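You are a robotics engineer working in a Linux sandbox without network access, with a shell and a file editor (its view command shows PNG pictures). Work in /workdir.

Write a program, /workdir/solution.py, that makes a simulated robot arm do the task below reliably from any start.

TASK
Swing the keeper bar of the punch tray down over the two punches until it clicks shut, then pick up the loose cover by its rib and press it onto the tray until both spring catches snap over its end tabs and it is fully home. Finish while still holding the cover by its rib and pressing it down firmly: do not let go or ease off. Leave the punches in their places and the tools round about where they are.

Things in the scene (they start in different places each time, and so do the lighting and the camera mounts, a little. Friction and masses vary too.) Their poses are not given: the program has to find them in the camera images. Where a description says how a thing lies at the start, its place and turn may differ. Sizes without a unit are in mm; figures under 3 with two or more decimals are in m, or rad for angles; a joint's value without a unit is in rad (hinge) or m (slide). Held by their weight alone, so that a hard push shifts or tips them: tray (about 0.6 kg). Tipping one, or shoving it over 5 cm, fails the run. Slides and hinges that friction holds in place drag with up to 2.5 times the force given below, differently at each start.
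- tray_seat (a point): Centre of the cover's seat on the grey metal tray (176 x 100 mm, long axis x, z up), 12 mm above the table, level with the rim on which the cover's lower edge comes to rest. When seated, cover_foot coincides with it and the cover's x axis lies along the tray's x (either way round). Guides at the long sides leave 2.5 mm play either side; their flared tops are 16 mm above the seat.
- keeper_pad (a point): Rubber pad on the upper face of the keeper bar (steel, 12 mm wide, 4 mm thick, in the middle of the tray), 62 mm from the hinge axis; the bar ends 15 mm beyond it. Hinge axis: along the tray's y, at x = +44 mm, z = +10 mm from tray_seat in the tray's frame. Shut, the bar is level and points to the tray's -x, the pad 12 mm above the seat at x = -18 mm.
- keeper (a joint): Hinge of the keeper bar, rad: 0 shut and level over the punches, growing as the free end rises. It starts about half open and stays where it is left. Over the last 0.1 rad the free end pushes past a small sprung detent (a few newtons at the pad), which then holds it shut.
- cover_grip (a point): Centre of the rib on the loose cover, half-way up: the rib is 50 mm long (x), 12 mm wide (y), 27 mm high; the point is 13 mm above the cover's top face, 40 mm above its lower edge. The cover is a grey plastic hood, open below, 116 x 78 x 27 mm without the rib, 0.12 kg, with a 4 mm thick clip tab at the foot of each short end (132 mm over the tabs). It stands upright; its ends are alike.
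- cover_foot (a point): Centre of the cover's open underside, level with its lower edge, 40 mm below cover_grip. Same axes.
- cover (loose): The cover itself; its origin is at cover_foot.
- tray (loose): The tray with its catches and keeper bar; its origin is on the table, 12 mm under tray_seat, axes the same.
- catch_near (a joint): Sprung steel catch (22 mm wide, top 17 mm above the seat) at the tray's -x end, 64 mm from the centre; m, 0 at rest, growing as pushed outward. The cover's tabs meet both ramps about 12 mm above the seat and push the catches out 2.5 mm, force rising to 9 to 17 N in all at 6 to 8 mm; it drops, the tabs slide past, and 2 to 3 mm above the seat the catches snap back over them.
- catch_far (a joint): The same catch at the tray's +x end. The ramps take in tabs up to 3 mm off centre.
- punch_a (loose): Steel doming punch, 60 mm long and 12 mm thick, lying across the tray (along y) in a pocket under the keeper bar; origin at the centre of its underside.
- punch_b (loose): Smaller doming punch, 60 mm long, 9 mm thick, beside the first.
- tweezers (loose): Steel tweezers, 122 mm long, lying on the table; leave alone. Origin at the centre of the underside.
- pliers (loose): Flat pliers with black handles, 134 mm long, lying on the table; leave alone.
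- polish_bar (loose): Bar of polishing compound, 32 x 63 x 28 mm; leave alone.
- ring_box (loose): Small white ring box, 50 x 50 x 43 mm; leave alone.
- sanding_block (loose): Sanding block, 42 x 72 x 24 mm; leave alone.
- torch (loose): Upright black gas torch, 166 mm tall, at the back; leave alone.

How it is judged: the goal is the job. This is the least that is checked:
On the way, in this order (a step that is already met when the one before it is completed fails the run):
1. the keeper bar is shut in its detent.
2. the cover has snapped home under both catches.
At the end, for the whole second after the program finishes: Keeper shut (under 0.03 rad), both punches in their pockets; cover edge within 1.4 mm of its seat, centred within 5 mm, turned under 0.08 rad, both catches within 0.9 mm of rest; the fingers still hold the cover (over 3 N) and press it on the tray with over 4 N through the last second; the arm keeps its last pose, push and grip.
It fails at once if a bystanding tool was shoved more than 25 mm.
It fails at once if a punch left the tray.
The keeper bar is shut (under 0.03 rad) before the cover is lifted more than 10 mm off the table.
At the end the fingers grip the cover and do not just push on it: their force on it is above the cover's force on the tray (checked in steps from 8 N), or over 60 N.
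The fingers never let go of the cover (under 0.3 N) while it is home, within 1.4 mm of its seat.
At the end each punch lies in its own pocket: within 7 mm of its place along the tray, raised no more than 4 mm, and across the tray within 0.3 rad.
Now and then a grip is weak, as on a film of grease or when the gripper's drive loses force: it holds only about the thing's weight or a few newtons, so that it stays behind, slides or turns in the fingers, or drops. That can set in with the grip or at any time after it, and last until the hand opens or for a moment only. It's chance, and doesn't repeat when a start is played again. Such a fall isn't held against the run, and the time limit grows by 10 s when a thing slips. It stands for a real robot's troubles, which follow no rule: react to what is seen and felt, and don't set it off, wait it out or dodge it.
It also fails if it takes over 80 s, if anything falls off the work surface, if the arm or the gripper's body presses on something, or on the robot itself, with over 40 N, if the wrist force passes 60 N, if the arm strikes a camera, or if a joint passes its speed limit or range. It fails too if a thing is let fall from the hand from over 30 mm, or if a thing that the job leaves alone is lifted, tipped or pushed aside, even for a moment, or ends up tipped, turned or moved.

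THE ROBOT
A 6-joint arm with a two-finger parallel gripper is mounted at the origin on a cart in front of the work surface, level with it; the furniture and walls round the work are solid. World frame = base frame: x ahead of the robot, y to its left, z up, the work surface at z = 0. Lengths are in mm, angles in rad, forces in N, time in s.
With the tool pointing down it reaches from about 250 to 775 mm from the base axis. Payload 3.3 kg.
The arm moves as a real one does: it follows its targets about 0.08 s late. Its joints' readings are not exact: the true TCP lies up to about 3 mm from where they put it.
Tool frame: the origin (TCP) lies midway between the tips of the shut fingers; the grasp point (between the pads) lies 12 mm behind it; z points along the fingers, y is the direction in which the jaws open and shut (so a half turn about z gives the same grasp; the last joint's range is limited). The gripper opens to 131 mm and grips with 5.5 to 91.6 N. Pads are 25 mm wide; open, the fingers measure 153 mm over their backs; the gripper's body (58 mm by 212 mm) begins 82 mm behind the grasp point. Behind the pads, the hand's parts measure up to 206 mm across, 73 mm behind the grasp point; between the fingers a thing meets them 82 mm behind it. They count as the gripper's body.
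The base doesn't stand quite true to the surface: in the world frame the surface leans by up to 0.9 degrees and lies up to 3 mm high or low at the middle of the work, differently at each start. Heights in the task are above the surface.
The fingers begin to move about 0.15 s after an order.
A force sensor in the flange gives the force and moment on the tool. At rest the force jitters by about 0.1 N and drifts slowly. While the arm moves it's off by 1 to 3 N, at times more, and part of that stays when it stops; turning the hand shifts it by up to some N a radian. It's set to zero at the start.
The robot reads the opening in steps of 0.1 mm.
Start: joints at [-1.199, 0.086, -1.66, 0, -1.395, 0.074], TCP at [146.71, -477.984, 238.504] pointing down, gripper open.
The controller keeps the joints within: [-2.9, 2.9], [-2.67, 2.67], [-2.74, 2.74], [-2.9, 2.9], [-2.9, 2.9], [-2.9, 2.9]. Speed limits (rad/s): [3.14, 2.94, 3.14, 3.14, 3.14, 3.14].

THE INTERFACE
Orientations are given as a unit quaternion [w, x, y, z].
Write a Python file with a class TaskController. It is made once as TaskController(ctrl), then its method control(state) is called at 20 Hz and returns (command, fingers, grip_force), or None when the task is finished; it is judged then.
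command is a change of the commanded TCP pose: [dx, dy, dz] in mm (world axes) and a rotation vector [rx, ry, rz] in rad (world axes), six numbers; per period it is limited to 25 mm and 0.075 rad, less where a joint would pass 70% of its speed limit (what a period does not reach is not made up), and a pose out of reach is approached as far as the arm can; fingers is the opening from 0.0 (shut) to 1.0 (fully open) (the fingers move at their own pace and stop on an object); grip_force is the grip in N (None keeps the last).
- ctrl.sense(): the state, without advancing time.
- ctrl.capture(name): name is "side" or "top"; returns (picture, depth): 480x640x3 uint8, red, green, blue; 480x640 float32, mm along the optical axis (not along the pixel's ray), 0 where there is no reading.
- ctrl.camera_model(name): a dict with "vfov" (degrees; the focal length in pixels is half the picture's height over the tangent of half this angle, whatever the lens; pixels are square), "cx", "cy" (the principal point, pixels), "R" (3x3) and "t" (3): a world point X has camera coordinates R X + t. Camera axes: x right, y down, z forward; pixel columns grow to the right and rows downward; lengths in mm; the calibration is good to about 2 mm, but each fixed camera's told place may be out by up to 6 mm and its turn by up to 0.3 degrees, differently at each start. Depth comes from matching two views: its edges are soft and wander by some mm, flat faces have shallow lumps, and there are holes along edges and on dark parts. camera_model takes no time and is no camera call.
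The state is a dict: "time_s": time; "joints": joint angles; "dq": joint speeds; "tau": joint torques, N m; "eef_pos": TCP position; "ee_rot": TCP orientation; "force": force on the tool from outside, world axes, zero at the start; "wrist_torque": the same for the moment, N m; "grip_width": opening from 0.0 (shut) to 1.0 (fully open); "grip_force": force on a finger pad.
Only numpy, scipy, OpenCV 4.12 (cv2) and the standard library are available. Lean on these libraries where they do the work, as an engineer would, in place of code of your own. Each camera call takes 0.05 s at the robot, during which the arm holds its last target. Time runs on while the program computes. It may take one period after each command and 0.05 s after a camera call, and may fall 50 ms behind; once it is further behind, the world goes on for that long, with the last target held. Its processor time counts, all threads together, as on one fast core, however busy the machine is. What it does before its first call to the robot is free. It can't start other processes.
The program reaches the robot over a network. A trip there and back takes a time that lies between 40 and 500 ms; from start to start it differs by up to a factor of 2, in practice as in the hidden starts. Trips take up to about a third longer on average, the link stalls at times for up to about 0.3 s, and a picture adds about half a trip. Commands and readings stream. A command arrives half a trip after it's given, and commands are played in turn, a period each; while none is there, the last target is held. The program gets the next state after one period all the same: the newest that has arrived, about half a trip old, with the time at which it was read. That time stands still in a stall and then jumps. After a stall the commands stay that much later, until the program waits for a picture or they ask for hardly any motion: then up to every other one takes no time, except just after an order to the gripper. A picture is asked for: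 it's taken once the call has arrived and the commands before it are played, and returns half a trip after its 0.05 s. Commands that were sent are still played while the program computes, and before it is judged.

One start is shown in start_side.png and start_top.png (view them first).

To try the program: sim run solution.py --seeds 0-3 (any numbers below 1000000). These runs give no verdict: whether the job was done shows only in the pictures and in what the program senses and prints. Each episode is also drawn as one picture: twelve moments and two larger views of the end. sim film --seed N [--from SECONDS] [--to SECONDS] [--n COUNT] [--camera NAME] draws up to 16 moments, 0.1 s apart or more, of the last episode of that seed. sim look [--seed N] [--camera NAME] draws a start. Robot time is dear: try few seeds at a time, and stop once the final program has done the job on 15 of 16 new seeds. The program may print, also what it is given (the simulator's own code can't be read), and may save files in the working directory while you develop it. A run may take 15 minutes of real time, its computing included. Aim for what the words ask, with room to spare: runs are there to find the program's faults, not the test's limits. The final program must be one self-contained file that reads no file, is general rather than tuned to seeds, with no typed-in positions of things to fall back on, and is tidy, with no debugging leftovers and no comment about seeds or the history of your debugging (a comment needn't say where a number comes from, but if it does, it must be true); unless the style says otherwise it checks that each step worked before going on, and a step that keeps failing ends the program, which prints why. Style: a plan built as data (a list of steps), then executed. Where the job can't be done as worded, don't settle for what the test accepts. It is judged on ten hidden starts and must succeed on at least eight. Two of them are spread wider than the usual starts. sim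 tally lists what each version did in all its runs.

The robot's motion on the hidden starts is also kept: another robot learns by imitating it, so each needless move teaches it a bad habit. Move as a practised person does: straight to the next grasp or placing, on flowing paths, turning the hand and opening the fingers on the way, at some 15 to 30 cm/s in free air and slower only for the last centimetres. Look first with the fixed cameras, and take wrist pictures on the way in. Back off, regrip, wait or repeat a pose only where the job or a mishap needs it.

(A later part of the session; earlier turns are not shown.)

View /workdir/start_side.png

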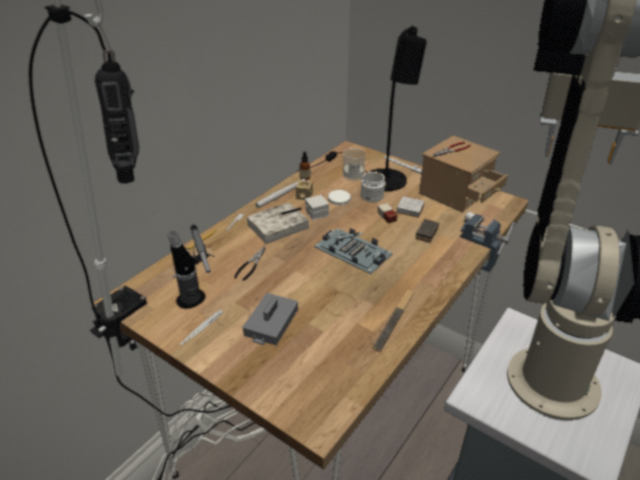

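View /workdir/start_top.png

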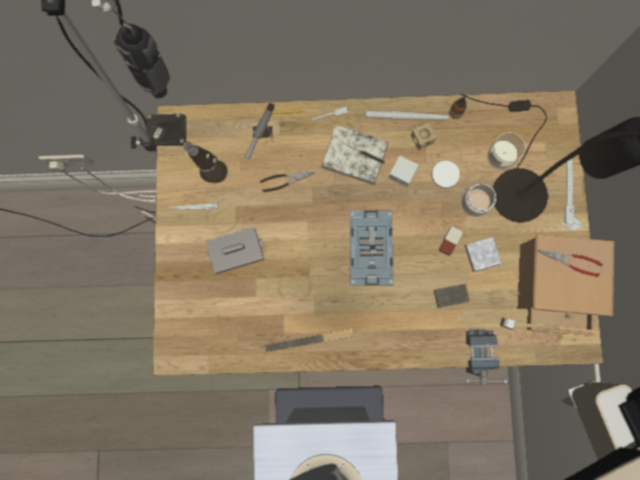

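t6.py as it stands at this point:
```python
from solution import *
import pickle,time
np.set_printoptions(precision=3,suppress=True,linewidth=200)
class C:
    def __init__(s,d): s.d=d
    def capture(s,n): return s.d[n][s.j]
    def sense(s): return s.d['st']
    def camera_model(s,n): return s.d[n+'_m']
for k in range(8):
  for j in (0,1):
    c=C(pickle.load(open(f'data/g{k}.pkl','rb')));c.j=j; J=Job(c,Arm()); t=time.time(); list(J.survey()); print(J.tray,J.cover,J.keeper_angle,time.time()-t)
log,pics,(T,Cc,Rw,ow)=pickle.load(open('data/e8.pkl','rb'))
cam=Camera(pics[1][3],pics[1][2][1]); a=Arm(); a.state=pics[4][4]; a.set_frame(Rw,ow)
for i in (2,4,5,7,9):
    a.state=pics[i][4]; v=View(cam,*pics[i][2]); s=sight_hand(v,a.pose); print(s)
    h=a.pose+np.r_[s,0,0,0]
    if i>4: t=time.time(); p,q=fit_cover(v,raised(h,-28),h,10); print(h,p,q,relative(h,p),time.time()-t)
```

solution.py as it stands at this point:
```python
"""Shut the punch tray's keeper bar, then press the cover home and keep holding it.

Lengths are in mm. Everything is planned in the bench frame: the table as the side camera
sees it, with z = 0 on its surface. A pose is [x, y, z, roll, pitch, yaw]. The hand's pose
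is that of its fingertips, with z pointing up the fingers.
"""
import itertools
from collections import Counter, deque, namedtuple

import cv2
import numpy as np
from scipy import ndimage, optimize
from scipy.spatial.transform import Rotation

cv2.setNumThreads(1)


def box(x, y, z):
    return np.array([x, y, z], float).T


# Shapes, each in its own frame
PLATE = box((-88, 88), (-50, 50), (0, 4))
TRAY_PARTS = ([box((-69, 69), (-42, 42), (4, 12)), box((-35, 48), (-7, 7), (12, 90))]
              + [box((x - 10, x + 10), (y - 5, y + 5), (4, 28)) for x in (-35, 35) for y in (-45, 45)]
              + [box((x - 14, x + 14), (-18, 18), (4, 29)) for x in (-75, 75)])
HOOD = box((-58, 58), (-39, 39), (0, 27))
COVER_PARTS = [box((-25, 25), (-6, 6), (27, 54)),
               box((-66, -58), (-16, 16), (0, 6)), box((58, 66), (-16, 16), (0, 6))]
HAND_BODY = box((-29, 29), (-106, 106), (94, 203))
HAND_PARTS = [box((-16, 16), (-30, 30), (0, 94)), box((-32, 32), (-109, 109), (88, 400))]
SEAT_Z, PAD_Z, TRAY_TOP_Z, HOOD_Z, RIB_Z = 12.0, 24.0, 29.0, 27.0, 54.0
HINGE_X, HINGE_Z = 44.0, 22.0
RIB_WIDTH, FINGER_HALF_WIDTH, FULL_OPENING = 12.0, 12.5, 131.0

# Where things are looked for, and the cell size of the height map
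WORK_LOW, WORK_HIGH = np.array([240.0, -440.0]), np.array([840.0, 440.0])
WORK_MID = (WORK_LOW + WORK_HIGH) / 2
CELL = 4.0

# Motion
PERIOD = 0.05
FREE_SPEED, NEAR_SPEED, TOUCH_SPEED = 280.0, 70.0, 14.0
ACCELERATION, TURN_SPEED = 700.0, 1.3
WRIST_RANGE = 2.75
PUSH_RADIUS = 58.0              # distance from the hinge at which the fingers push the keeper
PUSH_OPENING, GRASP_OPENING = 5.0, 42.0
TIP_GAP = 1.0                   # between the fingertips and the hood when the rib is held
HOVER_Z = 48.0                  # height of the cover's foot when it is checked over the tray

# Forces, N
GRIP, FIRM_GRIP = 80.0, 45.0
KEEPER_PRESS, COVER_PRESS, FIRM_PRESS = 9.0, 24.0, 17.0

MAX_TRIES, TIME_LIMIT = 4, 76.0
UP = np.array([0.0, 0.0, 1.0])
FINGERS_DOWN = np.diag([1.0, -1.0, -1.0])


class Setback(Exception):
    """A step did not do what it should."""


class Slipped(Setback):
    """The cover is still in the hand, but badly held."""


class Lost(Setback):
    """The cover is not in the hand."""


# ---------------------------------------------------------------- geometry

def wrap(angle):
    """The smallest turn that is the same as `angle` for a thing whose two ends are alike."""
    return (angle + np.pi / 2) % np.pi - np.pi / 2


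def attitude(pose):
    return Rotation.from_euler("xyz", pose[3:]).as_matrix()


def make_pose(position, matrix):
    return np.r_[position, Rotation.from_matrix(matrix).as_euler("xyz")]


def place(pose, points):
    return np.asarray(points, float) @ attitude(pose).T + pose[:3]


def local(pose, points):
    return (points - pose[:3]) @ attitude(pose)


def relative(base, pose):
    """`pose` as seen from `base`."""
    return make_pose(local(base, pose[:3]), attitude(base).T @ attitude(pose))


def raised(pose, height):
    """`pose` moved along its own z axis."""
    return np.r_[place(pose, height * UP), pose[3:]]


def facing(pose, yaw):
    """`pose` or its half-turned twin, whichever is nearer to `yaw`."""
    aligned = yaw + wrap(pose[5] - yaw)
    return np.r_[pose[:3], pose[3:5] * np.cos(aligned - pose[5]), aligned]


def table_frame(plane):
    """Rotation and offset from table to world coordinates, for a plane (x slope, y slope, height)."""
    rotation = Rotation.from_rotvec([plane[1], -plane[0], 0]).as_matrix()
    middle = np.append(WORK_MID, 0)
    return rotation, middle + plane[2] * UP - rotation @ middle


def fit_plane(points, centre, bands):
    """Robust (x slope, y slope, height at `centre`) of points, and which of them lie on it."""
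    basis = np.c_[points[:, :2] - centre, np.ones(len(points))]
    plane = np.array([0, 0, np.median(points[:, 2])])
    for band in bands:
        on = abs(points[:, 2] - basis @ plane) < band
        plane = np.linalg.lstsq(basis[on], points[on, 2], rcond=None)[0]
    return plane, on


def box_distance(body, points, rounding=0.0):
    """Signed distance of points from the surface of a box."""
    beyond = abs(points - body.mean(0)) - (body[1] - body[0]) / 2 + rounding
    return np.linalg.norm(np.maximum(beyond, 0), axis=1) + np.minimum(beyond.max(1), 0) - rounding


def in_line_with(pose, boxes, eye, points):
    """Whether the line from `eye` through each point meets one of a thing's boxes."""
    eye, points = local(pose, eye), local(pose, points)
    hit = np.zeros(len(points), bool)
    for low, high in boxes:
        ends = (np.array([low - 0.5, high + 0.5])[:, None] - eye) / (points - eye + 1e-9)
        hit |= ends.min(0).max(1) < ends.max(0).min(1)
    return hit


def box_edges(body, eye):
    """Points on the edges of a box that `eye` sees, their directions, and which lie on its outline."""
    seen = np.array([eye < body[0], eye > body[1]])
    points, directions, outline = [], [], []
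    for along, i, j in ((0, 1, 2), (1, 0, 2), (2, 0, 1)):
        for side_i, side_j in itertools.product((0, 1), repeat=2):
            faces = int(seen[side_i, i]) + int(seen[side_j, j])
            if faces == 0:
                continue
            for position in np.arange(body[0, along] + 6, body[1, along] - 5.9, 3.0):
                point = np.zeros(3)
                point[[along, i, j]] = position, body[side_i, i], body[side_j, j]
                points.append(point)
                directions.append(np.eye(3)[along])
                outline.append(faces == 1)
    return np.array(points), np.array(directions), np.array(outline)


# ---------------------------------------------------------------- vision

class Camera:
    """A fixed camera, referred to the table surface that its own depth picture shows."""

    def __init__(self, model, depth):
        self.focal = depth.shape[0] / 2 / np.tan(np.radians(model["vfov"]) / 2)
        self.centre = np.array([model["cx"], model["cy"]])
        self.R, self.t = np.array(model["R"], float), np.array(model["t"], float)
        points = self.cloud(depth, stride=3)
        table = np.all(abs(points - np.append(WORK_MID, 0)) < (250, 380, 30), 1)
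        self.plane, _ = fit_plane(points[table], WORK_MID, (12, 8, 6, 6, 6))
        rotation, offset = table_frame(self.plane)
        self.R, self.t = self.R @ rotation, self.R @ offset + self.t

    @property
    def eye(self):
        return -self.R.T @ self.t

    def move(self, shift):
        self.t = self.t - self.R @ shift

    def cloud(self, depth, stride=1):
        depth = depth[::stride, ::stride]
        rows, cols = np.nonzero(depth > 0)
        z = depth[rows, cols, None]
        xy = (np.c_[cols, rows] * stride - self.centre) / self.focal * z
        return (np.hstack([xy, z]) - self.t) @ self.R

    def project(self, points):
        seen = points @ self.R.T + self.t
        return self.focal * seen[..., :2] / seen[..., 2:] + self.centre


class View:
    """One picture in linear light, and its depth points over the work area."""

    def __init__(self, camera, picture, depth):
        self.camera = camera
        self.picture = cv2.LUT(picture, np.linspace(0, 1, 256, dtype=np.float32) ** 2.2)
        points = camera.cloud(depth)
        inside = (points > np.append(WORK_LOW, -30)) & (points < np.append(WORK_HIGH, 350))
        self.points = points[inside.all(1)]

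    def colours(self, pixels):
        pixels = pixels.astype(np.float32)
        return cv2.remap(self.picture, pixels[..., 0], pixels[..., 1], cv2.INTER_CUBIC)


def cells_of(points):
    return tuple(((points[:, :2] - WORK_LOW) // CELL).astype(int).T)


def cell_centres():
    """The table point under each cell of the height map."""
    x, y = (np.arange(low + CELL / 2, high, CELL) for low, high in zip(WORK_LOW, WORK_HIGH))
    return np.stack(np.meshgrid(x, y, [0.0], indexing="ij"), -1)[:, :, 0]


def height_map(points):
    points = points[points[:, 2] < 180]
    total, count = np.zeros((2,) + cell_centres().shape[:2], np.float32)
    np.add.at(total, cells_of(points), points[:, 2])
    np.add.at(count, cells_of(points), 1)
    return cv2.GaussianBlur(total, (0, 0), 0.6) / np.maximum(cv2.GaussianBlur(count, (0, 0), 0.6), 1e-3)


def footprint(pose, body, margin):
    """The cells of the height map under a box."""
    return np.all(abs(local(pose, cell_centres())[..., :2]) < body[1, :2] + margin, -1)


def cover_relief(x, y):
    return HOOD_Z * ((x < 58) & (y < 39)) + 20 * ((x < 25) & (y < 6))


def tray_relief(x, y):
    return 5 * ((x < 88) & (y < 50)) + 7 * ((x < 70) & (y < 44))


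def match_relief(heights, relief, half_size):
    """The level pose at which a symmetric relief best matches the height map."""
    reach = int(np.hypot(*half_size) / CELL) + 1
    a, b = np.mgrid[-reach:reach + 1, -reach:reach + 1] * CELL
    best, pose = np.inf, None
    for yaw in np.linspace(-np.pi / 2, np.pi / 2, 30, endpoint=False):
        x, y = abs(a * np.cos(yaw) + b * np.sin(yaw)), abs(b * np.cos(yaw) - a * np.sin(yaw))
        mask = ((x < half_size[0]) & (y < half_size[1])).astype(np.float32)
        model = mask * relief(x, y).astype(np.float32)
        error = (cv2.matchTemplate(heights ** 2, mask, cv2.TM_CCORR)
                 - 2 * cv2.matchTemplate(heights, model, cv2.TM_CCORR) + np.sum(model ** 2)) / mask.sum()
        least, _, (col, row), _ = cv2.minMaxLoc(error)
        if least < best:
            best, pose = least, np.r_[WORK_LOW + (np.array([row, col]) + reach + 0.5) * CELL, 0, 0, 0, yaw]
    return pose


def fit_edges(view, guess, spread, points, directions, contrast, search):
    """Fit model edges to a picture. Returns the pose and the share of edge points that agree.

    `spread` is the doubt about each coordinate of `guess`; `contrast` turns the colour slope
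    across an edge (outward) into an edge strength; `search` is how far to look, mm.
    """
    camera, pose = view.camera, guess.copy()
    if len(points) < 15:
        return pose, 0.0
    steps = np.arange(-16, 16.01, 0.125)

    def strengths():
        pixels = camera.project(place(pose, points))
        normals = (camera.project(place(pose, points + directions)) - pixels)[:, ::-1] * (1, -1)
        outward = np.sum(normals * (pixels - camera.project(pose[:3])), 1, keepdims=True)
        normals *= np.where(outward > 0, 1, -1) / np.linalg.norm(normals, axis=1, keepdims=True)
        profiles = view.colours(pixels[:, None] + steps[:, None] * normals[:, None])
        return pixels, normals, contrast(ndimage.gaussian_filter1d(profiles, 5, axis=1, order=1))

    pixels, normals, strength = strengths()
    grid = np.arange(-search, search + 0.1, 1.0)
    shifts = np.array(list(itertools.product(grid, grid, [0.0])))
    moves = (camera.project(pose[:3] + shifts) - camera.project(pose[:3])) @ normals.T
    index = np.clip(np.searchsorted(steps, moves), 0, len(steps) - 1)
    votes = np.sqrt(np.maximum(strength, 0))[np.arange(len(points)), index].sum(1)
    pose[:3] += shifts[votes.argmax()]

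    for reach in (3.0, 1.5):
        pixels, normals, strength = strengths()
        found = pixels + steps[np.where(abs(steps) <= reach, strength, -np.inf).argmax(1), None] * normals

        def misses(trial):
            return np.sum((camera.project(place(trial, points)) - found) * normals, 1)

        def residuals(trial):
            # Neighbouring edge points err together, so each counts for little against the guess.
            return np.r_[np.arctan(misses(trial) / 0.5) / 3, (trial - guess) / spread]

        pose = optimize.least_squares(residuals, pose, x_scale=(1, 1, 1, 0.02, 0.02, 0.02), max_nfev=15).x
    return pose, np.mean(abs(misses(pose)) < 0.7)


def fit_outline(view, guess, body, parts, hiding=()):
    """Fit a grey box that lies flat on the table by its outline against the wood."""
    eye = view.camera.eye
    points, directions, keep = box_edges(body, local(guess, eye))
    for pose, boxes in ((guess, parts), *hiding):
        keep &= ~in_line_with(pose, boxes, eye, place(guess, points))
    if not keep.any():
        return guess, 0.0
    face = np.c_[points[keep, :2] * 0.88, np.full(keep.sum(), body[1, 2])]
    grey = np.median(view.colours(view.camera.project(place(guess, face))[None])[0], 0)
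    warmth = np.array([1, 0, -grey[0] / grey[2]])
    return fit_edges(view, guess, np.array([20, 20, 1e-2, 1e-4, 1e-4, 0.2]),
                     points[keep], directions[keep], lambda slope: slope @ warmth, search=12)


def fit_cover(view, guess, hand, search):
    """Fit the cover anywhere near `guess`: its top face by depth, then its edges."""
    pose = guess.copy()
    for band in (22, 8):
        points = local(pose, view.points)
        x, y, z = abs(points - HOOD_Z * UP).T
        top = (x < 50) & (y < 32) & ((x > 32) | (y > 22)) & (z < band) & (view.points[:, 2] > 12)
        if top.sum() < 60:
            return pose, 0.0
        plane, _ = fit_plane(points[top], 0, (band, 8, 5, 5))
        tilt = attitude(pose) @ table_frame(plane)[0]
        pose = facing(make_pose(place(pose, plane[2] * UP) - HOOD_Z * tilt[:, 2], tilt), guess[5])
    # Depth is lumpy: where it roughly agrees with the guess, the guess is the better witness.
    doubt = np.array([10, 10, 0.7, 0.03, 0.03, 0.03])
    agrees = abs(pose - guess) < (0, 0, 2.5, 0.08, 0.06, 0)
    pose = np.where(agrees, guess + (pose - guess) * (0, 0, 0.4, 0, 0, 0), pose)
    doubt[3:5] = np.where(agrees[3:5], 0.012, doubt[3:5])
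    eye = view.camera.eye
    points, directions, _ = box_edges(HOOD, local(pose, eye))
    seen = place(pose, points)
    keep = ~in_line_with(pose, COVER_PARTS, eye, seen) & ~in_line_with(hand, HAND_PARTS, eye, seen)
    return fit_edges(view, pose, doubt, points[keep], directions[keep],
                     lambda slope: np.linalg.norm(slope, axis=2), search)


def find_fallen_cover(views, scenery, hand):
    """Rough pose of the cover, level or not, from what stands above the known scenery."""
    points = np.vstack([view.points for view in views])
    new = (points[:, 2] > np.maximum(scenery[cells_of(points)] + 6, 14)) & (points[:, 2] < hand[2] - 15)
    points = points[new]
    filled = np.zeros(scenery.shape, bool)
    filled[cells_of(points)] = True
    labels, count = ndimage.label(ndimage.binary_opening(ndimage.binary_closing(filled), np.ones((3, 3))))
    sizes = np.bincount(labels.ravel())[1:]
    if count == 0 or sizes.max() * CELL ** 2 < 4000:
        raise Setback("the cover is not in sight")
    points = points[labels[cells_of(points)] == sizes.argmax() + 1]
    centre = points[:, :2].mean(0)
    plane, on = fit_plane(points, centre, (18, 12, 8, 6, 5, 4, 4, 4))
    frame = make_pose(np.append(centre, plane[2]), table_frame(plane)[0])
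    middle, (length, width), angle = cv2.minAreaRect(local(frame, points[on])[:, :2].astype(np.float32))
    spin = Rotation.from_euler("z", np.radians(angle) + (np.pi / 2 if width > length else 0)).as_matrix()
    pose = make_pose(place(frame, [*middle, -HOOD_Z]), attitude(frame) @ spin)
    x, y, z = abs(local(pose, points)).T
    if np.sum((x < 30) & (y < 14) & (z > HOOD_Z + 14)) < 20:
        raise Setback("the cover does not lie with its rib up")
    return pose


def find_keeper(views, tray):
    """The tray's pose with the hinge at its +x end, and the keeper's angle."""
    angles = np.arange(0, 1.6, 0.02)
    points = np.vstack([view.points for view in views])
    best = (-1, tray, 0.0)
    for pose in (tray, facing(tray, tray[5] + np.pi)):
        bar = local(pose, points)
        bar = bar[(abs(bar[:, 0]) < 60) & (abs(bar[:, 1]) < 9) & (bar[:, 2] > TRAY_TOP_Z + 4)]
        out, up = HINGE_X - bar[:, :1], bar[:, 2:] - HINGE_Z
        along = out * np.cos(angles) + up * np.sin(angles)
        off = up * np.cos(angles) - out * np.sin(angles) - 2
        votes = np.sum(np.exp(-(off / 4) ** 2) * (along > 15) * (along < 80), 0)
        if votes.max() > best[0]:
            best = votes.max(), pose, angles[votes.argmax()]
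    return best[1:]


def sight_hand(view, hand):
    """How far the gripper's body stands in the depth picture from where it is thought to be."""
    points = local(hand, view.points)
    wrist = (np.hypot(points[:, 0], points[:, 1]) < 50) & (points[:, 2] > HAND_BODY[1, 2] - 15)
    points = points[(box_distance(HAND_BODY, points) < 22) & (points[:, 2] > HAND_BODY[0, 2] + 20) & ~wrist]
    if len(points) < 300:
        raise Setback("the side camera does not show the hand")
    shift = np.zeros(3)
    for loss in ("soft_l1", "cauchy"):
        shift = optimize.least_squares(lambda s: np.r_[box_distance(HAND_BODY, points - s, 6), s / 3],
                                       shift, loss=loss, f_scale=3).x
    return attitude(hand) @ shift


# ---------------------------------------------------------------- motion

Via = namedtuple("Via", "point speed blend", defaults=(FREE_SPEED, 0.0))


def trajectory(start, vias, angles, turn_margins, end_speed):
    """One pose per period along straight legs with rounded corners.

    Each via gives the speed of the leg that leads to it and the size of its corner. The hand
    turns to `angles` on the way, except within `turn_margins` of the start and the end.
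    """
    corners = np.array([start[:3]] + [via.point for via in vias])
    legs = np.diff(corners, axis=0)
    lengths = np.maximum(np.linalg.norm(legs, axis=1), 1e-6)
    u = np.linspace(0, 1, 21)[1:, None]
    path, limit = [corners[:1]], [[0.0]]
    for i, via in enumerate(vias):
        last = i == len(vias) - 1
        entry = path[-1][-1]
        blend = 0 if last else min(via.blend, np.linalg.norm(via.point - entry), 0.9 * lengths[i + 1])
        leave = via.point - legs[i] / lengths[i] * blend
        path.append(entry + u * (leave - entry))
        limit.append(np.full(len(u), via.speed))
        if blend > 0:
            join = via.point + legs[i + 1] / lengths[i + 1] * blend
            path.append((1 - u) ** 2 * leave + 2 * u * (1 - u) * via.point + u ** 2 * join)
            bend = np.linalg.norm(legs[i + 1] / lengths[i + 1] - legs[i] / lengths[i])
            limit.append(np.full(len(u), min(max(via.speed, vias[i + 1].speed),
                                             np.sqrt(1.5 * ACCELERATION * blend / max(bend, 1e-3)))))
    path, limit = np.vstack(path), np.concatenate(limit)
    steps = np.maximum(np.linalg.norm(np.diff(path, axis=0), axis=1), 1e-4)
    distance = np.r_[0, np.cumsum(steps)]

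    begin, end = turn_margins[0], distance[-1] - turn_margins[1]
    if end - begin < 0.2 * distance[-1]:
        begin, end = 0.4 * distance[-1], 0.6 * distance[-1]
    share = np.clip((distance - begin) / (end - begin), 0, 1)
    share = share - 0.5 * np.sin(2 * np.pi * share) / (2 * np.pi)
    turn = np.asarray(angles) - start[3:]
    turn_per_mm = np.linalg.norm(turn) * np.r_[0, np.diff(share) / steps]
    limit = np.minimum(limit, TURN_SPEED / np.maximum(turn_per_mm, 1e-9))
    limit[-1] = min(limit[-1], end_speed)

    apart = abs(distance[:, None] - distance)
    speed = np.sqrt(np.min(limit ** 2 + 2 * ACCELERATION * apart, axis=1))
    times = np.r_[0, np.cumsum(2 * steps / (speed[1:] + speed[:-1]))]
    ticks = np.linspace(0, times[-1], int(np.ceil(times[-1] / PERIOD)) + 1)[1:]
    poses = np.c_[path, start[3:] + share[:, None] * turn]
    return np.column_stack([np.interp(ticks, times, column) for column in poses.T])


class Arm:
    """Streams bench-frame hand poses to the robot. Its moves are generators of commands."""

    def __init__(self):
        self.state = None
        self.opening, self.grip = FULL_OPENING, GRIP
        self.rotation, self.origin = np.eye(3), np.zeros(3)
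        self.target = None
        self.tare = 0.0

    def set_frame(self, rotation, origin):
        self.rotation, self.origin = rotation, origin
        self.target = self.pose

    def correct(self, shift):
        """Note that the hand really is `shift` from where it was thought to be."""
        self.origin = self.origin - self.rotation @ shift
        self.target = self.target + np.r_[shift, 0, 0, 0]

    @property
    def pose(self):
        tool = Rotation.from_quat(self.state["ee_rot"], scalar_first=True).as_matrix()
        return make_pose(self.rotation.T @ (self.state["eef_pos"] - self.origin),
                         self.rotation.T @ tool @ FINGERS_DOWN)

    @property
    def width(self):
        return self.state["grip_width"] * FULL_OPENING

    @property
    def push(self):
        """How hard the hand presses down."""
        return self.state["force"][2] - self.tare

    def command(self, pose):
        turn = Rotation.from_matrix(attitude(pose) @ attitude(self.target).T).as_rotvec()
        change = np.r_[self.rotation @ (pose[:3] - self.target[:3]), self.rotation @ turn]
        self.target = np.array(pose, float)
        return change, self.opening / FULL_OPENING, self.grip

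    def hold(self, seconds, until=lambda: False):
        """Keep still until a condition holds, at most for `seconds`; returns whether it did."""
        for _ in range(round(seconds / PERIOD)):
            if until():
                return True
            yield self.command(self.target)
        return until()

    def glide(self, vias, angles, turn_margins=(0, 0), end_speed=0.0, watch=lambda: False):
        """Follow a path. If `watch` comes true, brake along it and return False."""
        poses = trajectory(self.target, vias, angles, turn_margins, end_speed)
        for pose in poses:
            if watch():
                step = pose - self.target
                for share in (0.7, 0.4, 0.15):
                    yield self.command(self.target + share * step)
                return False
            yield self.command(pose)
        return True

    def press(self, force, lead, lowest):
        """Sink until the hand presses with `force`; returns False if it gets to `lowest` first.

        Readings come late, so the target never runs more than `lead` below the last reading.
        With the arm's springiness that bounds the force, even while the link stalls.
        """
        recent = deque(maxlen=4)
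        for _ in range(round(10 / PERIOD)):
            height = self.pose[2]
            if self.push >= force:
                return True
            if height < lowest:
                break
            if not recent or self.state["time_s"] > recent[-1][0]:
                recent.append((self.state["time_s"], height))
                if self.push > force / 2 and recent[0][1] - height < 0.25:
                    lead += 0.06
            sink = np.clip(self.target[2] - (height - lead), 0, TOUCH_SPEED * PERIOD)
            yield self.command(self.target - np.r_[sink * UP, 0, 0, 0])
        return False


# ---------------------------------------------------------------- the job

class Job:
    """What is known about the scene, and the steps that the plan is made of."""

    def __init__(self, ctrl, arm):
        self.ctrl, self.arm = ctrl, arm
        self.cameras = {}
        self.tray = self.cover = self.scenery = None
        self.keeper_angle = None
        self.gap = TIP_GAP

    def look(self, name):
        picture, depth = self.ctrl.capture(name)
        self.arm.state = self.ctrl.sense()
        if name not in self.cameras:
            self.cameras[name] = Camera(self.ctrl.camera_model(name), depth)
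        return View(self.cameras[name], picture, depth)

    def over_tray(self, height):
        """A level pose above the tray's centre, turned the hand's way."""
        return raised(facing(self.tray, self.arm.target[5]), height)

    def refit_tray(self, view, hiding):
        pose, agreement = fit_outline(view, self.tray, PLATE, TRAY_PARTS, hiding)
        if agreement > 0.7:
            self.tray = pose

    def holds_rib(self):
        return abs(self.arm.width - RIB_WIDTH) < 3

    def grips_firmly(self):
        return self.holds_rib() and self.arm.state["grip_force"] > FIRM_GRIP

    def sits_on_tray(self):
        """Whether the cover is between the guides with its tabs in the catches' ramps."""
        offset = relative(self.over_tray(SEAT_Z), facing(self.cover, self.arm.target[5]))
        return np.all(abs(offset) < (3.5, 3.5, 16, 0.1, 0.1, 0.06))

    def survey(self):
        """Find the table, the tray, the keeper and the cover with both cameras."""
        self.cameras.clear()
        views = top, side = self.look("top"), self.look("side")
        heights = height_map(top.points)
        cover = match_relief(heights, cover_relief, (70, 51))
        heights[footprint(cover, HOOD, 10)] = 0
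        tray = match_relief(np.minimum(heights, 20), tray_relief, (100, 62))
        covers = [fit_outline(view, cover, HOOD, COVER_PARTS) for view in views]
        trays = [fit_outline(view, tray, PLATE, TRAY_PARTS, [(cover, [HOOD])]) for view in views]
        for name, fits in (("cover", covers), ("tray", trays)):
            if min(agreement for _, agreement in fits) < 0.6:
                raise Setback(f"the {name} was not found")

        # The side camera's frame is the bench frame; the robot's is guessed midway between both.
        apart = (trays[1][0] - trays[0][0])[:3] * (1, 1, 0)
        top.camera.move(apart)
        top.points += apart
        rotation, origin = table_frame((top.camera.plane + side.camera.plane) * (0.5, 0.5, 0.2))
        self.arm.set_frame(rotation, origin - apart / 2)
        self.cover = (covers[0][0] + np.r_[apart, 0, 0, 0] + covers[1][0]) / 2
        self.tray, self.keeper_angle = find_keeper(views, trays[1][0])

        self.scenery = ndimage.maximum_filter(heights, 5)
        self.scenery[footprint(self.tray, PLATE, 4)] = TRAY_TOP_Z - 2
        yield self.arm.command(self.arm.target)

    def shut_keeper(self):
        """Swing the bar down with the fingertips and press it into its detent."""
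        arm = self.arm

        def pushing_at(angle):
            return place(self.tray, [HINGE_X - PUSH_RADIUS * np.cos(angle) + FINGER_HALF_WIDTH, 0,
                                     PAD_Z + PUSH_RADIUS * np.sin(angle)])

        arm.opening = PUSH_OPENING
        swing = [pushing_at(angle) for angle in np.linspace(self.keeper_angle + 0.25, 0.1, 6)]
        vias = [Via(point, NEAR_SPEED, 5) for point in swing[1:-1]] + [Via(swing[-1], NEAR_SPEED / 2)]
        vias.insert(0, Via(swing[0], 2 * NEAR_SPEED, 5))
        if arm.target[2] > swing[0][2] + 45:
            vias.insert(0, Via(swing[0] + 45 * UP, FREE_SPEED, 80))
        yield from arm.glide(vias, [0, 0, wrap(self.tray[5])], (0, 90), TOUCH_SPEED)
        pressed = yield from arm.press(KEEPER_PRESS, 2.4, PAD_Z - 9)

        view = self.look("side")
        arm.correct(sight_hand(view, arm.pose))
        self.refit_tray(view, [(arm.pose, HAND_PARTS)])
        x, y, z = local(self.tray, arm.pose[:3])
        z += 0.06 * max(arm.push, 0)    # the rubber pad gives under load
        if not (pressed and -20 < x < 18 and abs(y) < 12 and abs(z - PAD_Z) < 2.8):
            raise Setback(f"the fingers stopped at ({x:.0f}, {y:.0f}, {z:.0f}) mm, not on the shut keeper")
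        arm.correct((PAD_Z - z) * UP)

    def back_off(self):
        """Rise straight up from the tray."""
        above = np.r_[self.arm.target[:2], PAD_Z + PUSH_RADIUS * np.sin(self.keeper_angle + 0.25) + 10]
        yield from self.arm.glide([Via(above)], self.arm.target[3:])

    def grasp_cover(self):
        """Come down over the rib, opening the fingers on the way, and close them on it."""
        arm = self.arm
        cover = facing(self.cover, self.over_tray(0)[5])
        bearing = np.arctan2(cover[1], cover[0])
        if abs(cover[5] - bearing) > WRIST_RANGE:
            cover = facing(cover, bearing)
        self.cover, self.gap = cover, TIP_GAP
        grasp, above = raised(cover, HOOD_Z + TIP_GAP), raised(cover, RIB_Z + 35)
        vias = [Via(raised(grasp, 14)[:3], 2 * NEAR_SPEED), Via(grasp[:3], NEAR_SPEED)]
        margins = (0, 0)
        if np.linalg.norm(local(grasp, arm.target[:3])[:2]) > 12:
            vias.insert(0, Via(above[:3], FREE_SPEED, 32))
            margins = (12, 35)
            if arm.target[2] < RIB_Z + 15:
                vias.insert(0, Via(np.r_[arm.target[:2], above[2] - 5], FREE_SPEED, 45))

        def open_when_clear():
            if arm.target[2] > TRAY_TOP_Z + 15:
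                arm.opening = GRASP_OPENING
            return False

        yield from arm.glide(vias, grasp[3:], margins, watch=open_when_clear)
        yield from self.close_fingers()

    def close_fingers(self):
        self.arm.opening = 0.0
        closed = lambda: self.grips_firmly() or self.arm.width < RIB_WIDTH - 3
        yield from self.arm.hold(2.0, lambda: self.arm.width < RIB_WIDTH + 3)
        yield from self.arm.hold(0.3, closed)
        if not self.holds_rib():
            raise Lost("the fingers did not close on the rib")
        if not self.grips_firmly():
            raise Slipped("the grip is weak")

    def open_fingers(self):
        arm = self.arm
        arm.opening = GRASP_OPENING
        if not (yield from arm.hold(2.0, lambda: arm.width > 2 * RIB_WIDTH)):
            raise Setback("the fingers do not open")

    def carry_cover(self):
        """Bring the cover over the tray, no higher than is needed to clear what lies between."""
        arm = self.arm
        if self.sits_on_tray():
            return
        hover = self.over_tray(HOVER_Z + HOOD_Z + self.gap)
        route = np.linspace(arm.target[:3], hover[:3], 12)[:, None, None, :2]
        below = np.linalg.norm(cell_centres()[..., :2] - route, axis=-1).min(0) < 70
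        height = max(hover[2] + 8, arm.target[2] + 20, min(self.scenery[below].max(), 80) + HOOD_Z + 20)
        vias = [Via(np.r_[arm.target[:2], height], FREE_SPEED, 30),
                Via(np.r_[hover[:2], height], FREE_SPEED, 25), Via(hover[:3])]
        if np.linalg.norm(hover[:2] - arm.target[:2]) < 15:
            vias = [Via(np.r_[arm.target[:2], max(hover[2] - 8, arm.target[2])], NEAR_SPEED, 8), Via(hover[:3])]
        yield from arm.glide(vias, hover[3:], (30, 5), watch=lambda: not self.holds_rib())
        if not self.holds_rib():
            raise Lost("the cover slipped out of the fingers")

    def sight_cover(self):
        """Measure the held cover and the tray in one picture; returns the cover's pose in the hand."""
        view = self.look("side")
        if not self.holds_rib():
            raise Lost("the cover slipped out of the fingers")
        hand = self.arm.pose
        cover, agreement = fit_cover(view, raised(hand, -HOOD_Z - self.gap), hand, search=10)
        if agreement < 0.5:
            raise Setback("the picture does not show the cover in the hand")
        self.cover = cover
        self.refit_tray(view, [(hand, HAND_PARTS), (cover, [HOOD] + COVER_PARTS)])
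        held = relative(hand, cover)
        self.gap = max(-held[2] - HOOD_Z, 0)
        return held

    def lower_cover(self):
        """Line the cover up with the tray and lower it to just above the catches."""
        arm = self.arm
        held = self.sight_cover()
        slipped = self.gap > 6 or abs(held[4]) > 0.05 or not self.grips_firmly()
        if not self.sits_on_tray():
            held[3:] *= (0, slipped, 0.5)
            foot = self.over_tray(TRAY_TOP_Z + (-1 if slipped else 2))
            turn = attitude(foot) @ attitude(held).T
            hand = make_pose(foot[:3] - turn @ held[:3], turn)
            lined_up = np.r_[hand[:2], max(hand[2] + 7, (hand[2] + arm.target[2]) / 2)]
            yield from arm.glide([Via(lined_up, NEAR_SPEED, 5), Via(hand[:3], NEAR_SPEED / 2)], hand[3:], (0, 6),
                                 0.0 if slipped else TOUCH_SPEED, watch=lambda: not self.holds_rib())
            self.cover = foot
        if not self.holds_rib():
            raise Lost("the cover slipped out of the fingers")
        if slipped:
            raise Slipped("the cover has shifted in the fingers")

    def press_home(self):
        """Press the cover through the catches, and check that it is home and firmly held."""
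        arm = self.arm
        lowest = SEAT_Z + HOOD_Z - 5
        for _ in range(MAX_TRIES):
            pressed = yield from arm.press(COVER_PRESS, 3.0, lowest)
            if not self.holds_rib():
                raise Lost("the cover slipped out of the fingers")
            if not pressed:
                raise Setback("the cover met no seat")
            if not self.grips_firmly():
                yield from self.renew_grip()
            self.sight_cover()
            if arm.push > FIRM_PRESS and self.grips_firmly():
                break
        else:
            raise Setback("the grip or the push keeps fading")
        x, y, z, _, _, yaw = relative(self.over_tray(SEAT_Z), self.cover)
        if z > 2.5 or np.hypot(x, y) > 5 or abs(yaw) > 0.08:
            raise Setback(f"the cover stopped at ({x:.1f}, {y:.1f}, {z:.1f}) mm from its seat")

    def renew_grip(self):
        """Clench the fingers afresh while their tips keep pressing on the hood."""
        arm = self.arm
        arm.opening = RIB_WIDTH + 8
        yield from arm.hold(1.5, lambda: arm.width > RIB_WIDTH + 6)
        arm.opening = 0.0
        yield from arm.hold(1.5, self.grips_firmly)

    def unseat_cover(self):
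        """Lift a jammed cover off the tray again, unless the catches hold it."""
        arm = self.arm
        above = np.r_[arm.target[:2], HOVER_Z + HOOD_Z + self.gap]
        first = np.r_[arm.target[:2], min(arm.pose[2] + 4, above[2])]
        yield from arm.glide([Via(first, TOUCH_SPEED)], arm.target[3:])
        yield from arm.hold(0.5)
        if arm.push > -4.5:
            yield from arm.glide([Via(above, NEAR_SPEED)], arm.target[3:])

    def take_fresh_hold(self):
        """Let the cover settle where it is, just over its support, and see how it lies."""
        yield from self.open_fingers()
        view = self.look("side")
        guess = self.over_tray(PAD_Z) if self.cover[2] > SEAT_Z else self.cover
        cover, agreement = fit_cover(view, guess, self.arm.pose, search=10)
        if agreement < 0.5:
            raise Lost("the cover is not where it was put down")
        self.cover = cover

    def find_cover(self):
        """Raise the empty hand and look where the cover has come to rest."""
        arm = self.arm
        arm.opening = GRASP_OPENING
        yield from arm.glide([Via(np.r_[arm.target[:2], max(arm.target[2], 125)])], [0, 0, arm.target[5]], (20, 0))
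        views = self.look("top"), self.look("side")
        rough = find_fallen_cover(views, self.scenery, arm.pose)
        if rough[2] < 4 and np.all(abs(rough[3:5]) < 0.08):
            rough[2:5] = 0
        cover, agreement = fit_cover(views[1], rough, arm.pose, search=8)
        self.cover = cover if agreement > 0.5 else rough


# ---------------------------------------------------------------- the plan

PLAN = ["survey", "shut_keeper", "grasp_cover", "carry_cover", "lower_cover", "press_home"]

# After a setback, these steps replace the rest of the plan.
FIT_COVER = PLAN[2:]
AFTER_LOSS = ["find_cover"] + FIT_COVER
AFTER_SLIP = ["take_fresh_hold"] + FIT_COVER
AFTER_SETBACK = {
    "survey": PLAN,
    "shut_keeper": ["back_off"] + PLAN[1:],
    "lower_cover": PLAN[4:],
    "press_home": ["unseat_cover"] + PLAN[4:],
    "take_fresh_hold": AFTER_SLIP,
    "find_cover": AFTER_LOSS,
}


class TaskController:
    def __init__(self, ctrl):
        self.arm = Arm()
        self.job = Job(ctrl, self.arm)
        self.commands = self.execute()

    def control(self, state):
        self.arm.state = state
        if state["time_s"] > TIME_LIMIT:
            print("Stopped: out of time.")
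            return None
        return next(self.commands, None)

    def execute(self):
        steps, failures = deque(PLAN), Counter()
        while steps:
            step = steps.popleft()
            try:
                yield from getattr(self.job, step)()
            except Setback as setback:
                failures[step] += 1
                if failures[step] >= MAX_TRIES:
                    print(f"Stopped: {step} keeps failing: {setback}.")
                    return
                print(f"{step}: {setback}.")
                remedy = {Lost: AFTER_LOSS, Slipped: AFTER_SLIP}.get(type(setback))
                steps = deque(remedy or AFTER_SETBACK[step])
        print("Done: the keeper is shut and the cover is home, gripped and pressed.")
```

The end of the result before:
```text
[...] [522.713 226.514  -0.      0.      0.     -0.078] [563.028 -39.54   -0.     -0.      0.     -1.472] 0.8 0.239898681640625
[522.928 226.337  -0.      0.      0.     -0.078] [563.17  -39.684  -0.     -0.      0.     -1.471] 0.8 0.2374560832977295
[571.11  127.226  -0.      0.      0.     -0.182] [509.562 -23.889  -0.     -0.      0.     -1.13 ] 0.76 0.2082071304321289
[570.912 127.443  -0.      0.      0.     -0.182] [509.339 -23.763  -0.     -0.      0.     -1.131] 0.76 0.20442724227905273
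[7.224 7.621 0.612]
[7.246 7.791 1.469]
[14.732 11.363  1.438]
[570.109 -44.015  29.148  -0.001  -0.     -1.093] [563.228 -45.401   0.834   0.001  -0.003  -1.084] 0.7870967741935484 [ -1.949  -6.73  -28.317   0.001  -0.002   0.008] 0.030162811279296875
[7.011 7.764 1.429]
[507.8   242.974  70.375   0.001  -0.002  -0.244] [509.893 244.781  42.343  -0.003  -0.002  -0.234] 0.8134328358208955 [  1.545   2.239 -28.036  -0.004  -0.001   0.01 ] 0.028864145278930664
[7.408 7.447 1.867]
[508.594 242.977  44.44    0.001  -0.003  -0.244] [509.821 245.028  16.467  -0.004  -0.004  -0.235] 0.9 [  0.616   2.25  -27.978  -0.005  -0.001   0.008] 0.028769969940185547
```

```bash
cd /workdir; cat > t7.py <<'E'
from solution import *
import pickle
np.set_printoptions(precision=1,suppress=True,linewidth=200)
log,pics,(T,Cc,Rw,ow)=pickle.load(open('data/e8.pkl','rb'))
cam=Camera(pics[1][3],pics[1][2][1]); a=Arm(); a.state=pics[4][4]; a.set_frame(Rw,ow)
im=np.full((900,1300,3),255,'u1')
for row,ids in enumerate(((2,4,7,9),(5,))):
  P=[]
  for i in ids:
    a.state=pics[i][4]; v=View(cam,*pics[i][2]); h=a.pose+[8.5,9,1,0,0,0]
    p=local(h,v.points); p=p[(box_distance(HAND_BODY,p)<25)&(p[:,2]>114)&(p[:,2]<190)]; P.append(p)
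  P=np.vstack(P)
  for x,y,z in P: cv2.circle(im,(int(650+y*5),int(220+row*450+x*5)),1,(255,0,0),-1)
  cv2.rectangle(im,(650-530,220+row*450-145),(650+530,220+row*450+145),(0,0,255))
  print([np.median(P[(abs(P[:,0]-x)<4)&(P[:,1]>90),1]).round(1) for x in range(-24,30,8)])
  print([np.median(P[(abs(P[:,0])<15)&(P[:,1]>90)&(abs(P[:,2]-z)<6),1]).round(1) for z in range(120,190,12)])
cv2.imwrite('a.png',im)
E
python3 t7.py
```

View /workdir/a.png

```text
[np.float64(102.1), np.float64(104.5), np.float64(105.0), np.float64(105.2), np.float64(103.9), np.float64(100.9), np.float64(98.2)]
[np.float64(104.2), np.float64(104.6), np.float64(104.6), np.float64(104.6), np.float64(105.0), np.float64(105.4)]
[np.float64(96.0), np.float64(100.1), np.float64(101.5), np.float64(105.3), np.float64(107.2), np.float64(105.4), np.float64(nan)]
[np.float64(106.3), np.float64(105.2), np.float64(103.1), np.float64(nan), np.float64(101.5), np.float64(100.6)]
numpy/_core/fromnumeric.py:3860: RuntimeWarning: Mean of empty slice.
  return _methods._mean(a, axis=axis, dtype=dtype,
numpy/_core/_methods.py:144: RuntimeWarning: invalid value encountered in scalar divide
  ret = ret.dtype.type(ret / rcount)
```

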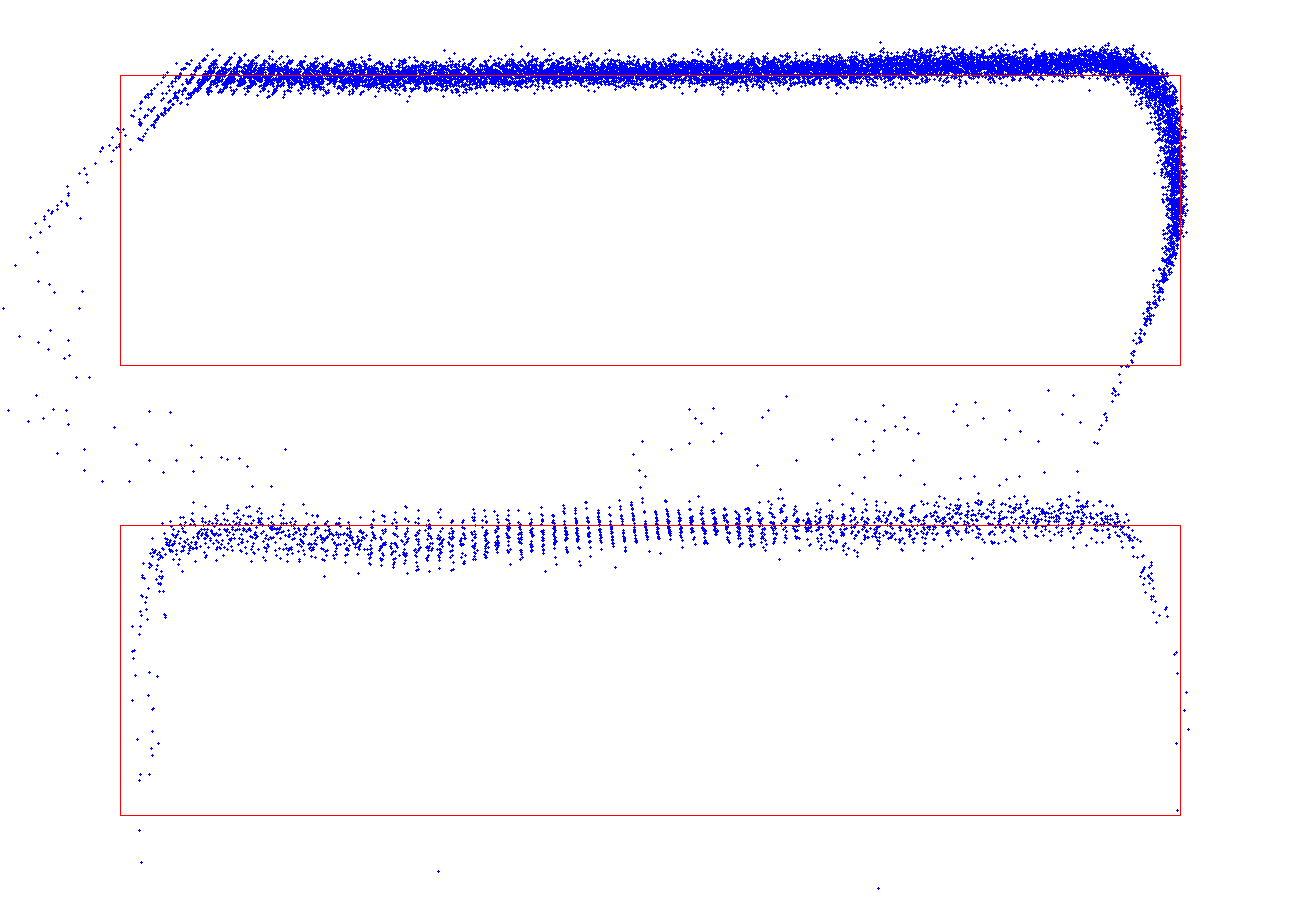

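```bash
cd /workdir; sed -i 's/HAND_BODY = box((-29, 29), (-106, 106), (94, 203))/HAND_BODY = box((-29, 29), (-104, 104), (94, 203))/; s/points - s, 6)/points - s, 10)/' solution.py; python3 t6.py | tail -8; cat solution.py devtail.py > dev.py; sim run dev.py --seeds 0-3
```

```text
[7.732 9.989 0.969]
[ 7.718 10.031  1.861]
[11.816  9.935  1.832]
[567.193 -45.444  29.542  -0.001  -0.     -1.093] [563.086 -45.154   1.171   0.001  -0.003  -1.084] 0.782051282051282 [ -2.16   -3.497 -28.372   0.001  -0.002   0.009] 0.028534412384033203
[ 7.476 10.011  1.814]
[508.265 245.222  70.76    0.001  -0.002  -0.244] [509.749 244.976  42.595  -0.003  -0.002  -0.234] 0.8134328358208955 [  1.451   0.1   -28.168  -0.004  -0.001   0.01 ] 0.027121543884277344
[7.886 9.727 2.253]
[509.071 245.257  44.825   0.001  -0.003  -0.244] [509.645 245.203  16.727  -0.004  -0.004  -0.236] 0.9 [  0.488   0.05  -28.1    -0.005  -0.001   0.008] 0.028186798095703125
seed 0: ran (14.53 s, 0.46 s of it while the program computed)
  peaks (forces smoothed over 0.04 s; joint_speed as a share of its limit): {'wrist_N': 24.76, 'joint_speed': 0.54}
  printed:
        find_keeper (array([577.467, 108.139,   0.   ,  -0.   ,  -0.   ,   0.135]), np.float64(0.68))
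    survey 0.0-0.6 hand [ 143.821 -474.875  242.768   -0.001   -0.009   -1.273] push -0.1 gap 1.0 tray [577.467 108.139   0.135]
        sight_hand [ 3.502  5.406 -1.793]
    shut_keeper 0.6-5.7 hand [579.987 113.393  22.967   0.     -0.001   0.135] push 17.2 gap 1.0 tray [577.464 108.119   0.135]
    grasp_cover 5.7-8.4 hand [ 550.352 -158.255   28.126    0.      -0.001    0.969] push -0.3 gap 1.0 tray [577.464 108.119   0.135]
    carry_cover 8.4-10.2 hand [579.009 102.258  88.303   0.002  -0.009   0.139] push -0.9 gap 1.0 tray [577.464 108.119   0.135]
        fit_cover (array([580.366, 105.714,  56.067,  -0.001,  -0.005,   0.139]), np.float64(0.8283582089552238))
    lower_cover 10.2-10.9 hand [575.59  109.298  58.938  -0.      0.001   0.133] push -2.1 gap 0.0 tray [577.642 108.161   0.136]
        fit_cover (array([578.908, 108.57 ,  12.882,  -0.003,  -0.002,   0.145]), np.float64(0.8731343283582089))
    press_home 10.9-13.1 hand [576.763 109.297  39.81   -0.     -0.002   0.133] push 24.2 gap 0.0 tray [581.037 108.553   0.14 ]
    Done: the keeper is shut and the cover is home, gripped and pressed.
    data/r_580_110.pkl grip 80.01230120658875 cover [578.908 108.57   12.882  -0.003  -0.002   0.145]
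seed 1: ran (15.71 s, 0.48 s of it while the program computed)
  peaks (forces smoothed over 0.04 s; joint_speed as a share of its limit): {'wrist_N': 37.03, 'joint_speed': 0.41}
  printed:
        find_keeper (array([ 536.789, -182.946,   -0.   ,    0.   ,    0.   ,    0.267]), np.float64(0.62))
    survey 0.0-0.7 hand [ 145.357 -484.527  233.435    0.013   -0.003   -1.273] push -0.2 gap 1.0 tray [ 536.789 -182.946    0.267]
        sight_hand [-0.177  5.306 -0.576]
    shut_keeper 0.7-5.2 hand [ 535.684 -178.421   22.985   -0.001   -0.001    0.267] push 16.9 gap 1.0 tray [ 536.04  -181.584    0.267]
    grasp_cover 5.2-8.3 hand [602.717 217.585  28.227  -0.     -0.001  -0.573] push 2.1 gap 1.0 tray [ 536.04  -181.584    0.267]
    carry_cover 8.3-10.6 hand [ 537.356 -175.445   87.845    0.001   -0.006    0.262] push -0.4 gap 1.0 tray [ 536.04  -181.584    0.267]
        fit_cover (array([ 535.616, -181.126,   55.66 ,    0.001,   -0.003,    0.264]), np.float64(0.8041958041958042))
    lower_cover 10.6-11.4 hand [ 538.153 -181.444   59.408    0.001    0.       0.268] push -2.0 gap 0.0 tray [ 536.117 -181.621    0.266]
        fit_cover (array([ 537.327, -183.902,   12.464,   -0.002,    0.001,    0.268]), np.float64(0.8))
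    press_home 11.4-14.3 hand [ 538.14  -182.034   40.06    -0.       0.       0.268] push 35.4 gap 0.6 tray [ 535.534 -183.792    0.277]
    Done: the keeper is shut and the cover is home, gripped and pressed.
    data/r_540_-180.pkl grip 79.99518871307373 cover [ 537.327 -183.902   12.464   -0.002    0.001    0.268]
seed 2: ran (15.35 s, 0.38 s of it while the program computed)
  peaks (forces smoothed over 0.04 s; joint_speed as a share of its limit): {'wrist_N': 32.95, 'joint_speed': 0.25}
  printed:
        find_keeper (array([501.067, 237.793,  -0.   ,   0.   ,   0.   ,  -0.243]), np.float64(0.72))
    survey 0.0-0.6 hand [ 149.15  -471.923  247.073   -0.01    -0.01    -1.273] push -0.0 gap 1.0 tray [501.067 237.793  -0.243]
        sight_hand [6.548 7.425 2.347]
    shut_keeper 0.6-6.2 hand [506.585 245.536  22.801   0.     -0.001  -0.243] push 20.0 gap 1.0 tray [501.491 237.622  -0.242]
    grasp_cover 6.2-9.0 hand [556.619 -53.367  28.158  -0.001  -0.001  -1.093] push 2.4 gap 1.0 tray [501.491 237.622  -0.242]
    carry_cover 9.0-10.9 hand [500.92  235.483  84.542   0.002  -0.001  -0.244] push 0.2 gap 1.0 tray [501.491 237.622  -0.242]
        fit_cover (array([498.861, 236.414,  49.952,  -0.005,   0.001,  -0.231]), np.float64(0.8947368421052632))
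    lower_cover 10.9-11.5 hand [504.697 239.418  65.838   0.001  -0.002  -0.247] push -2.0 gap 0.1 tray [501.628 237.528  -0.243]
        fit_cover (array([502.076, 239.543,  11.557,  -0.004,  -0.001,  -0.239]), np.float64(0.6846153846153846))
    press_home 11.5-13.9 hand [504.224 238.782  39.274  -0.     -0.001  -0.248] push 31.8 gap 0.7 tray [504.258 236.54   -0.241]
    Done: the keeper is shut and the cover is home, gripped and pressed.
    data/r_500_240.pkl grip 79.91077423095703 cover [502.076 239.543  11.557  -0.004  -0.001  -0.239]
seed 3: ran (15.44 s, 0.43 s of it while the program computed)
  peaks (forces smoothed over 0.04 s; joint_speed as a share of its limit): {'wrist_N': 28.44, 'joint_speed': 0.58}
  printed:
        find_keeper (array([531.354, 212.613,  -0.   ,   0.   ,  -0.   ,   0.257]), np.float64(0.62))
    survey 0.0-0.6 hand [ 151.115 -476.943  244.063   -0.014    0.006   -1.273] push -0.1 gap 1.0 tray [531.354 212.613   0.257]
        sight_hand [2.387 0.79  2.459]
    shut_keeper 0.6-6.3 hand [532.846 213.028  22.962  -0.     -0.001   0.257] push 17.3 gap 1.0 tray [531.359 212.626   0.257]
    grasp_cover 6.3-9.1 hand [449.642 -76.441  28.335   0.     -0.001   1.458] push 0.2 gap 1.0 tray [531.359 212.626   0.257]
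    carry_cover 9.1-11.1 hand [529.721 204.111  85.223   0.005  -0.004   0.267] push -1.3 gap 1.0 tray [531.359 212.626   0.257]
        fit_cover (array([533.988, 209.975,  49.513,  -0.002,  -0.   ,   0.26 ]), np.float64(0.8571428571428571))
    lower_cover 11.1-11.8 hand [529.477 213.94   66.027   0.001  -0.003   0.255] push -2.8 gap 0.4 tray [531.389 212.62    0.257]
        fit_cover (array([530.572, 214.539,  13.737,  -0.003,  -0.001,   0.264]), np.float64(0.8712121212121212))
    press_home 11.8-14.0 hand [528.454 213.445  41.874  -0.001  -0.001   0.255] push 27.4 gap 1.1 tray [535.462 213.57    0.26 ]
    Done: the keeper is shut and the cover is home, gripped and pressed.
    data/r_540_210.pkl grip 80.09965896606445 cover [530.572 214.539  13.737  -0.003  -0.001   0.264]
seed 0 drawn, picture: /workdir/pics/film_13_0.png
seed 1 drawn, picture: /workdir/pics/film_13_1.png
seed 2 drawn, picture: /workdir/pics/film_13_2.png
seed 3 drawn, picture: /workdir/pics/film_13_3.png
4 run
```

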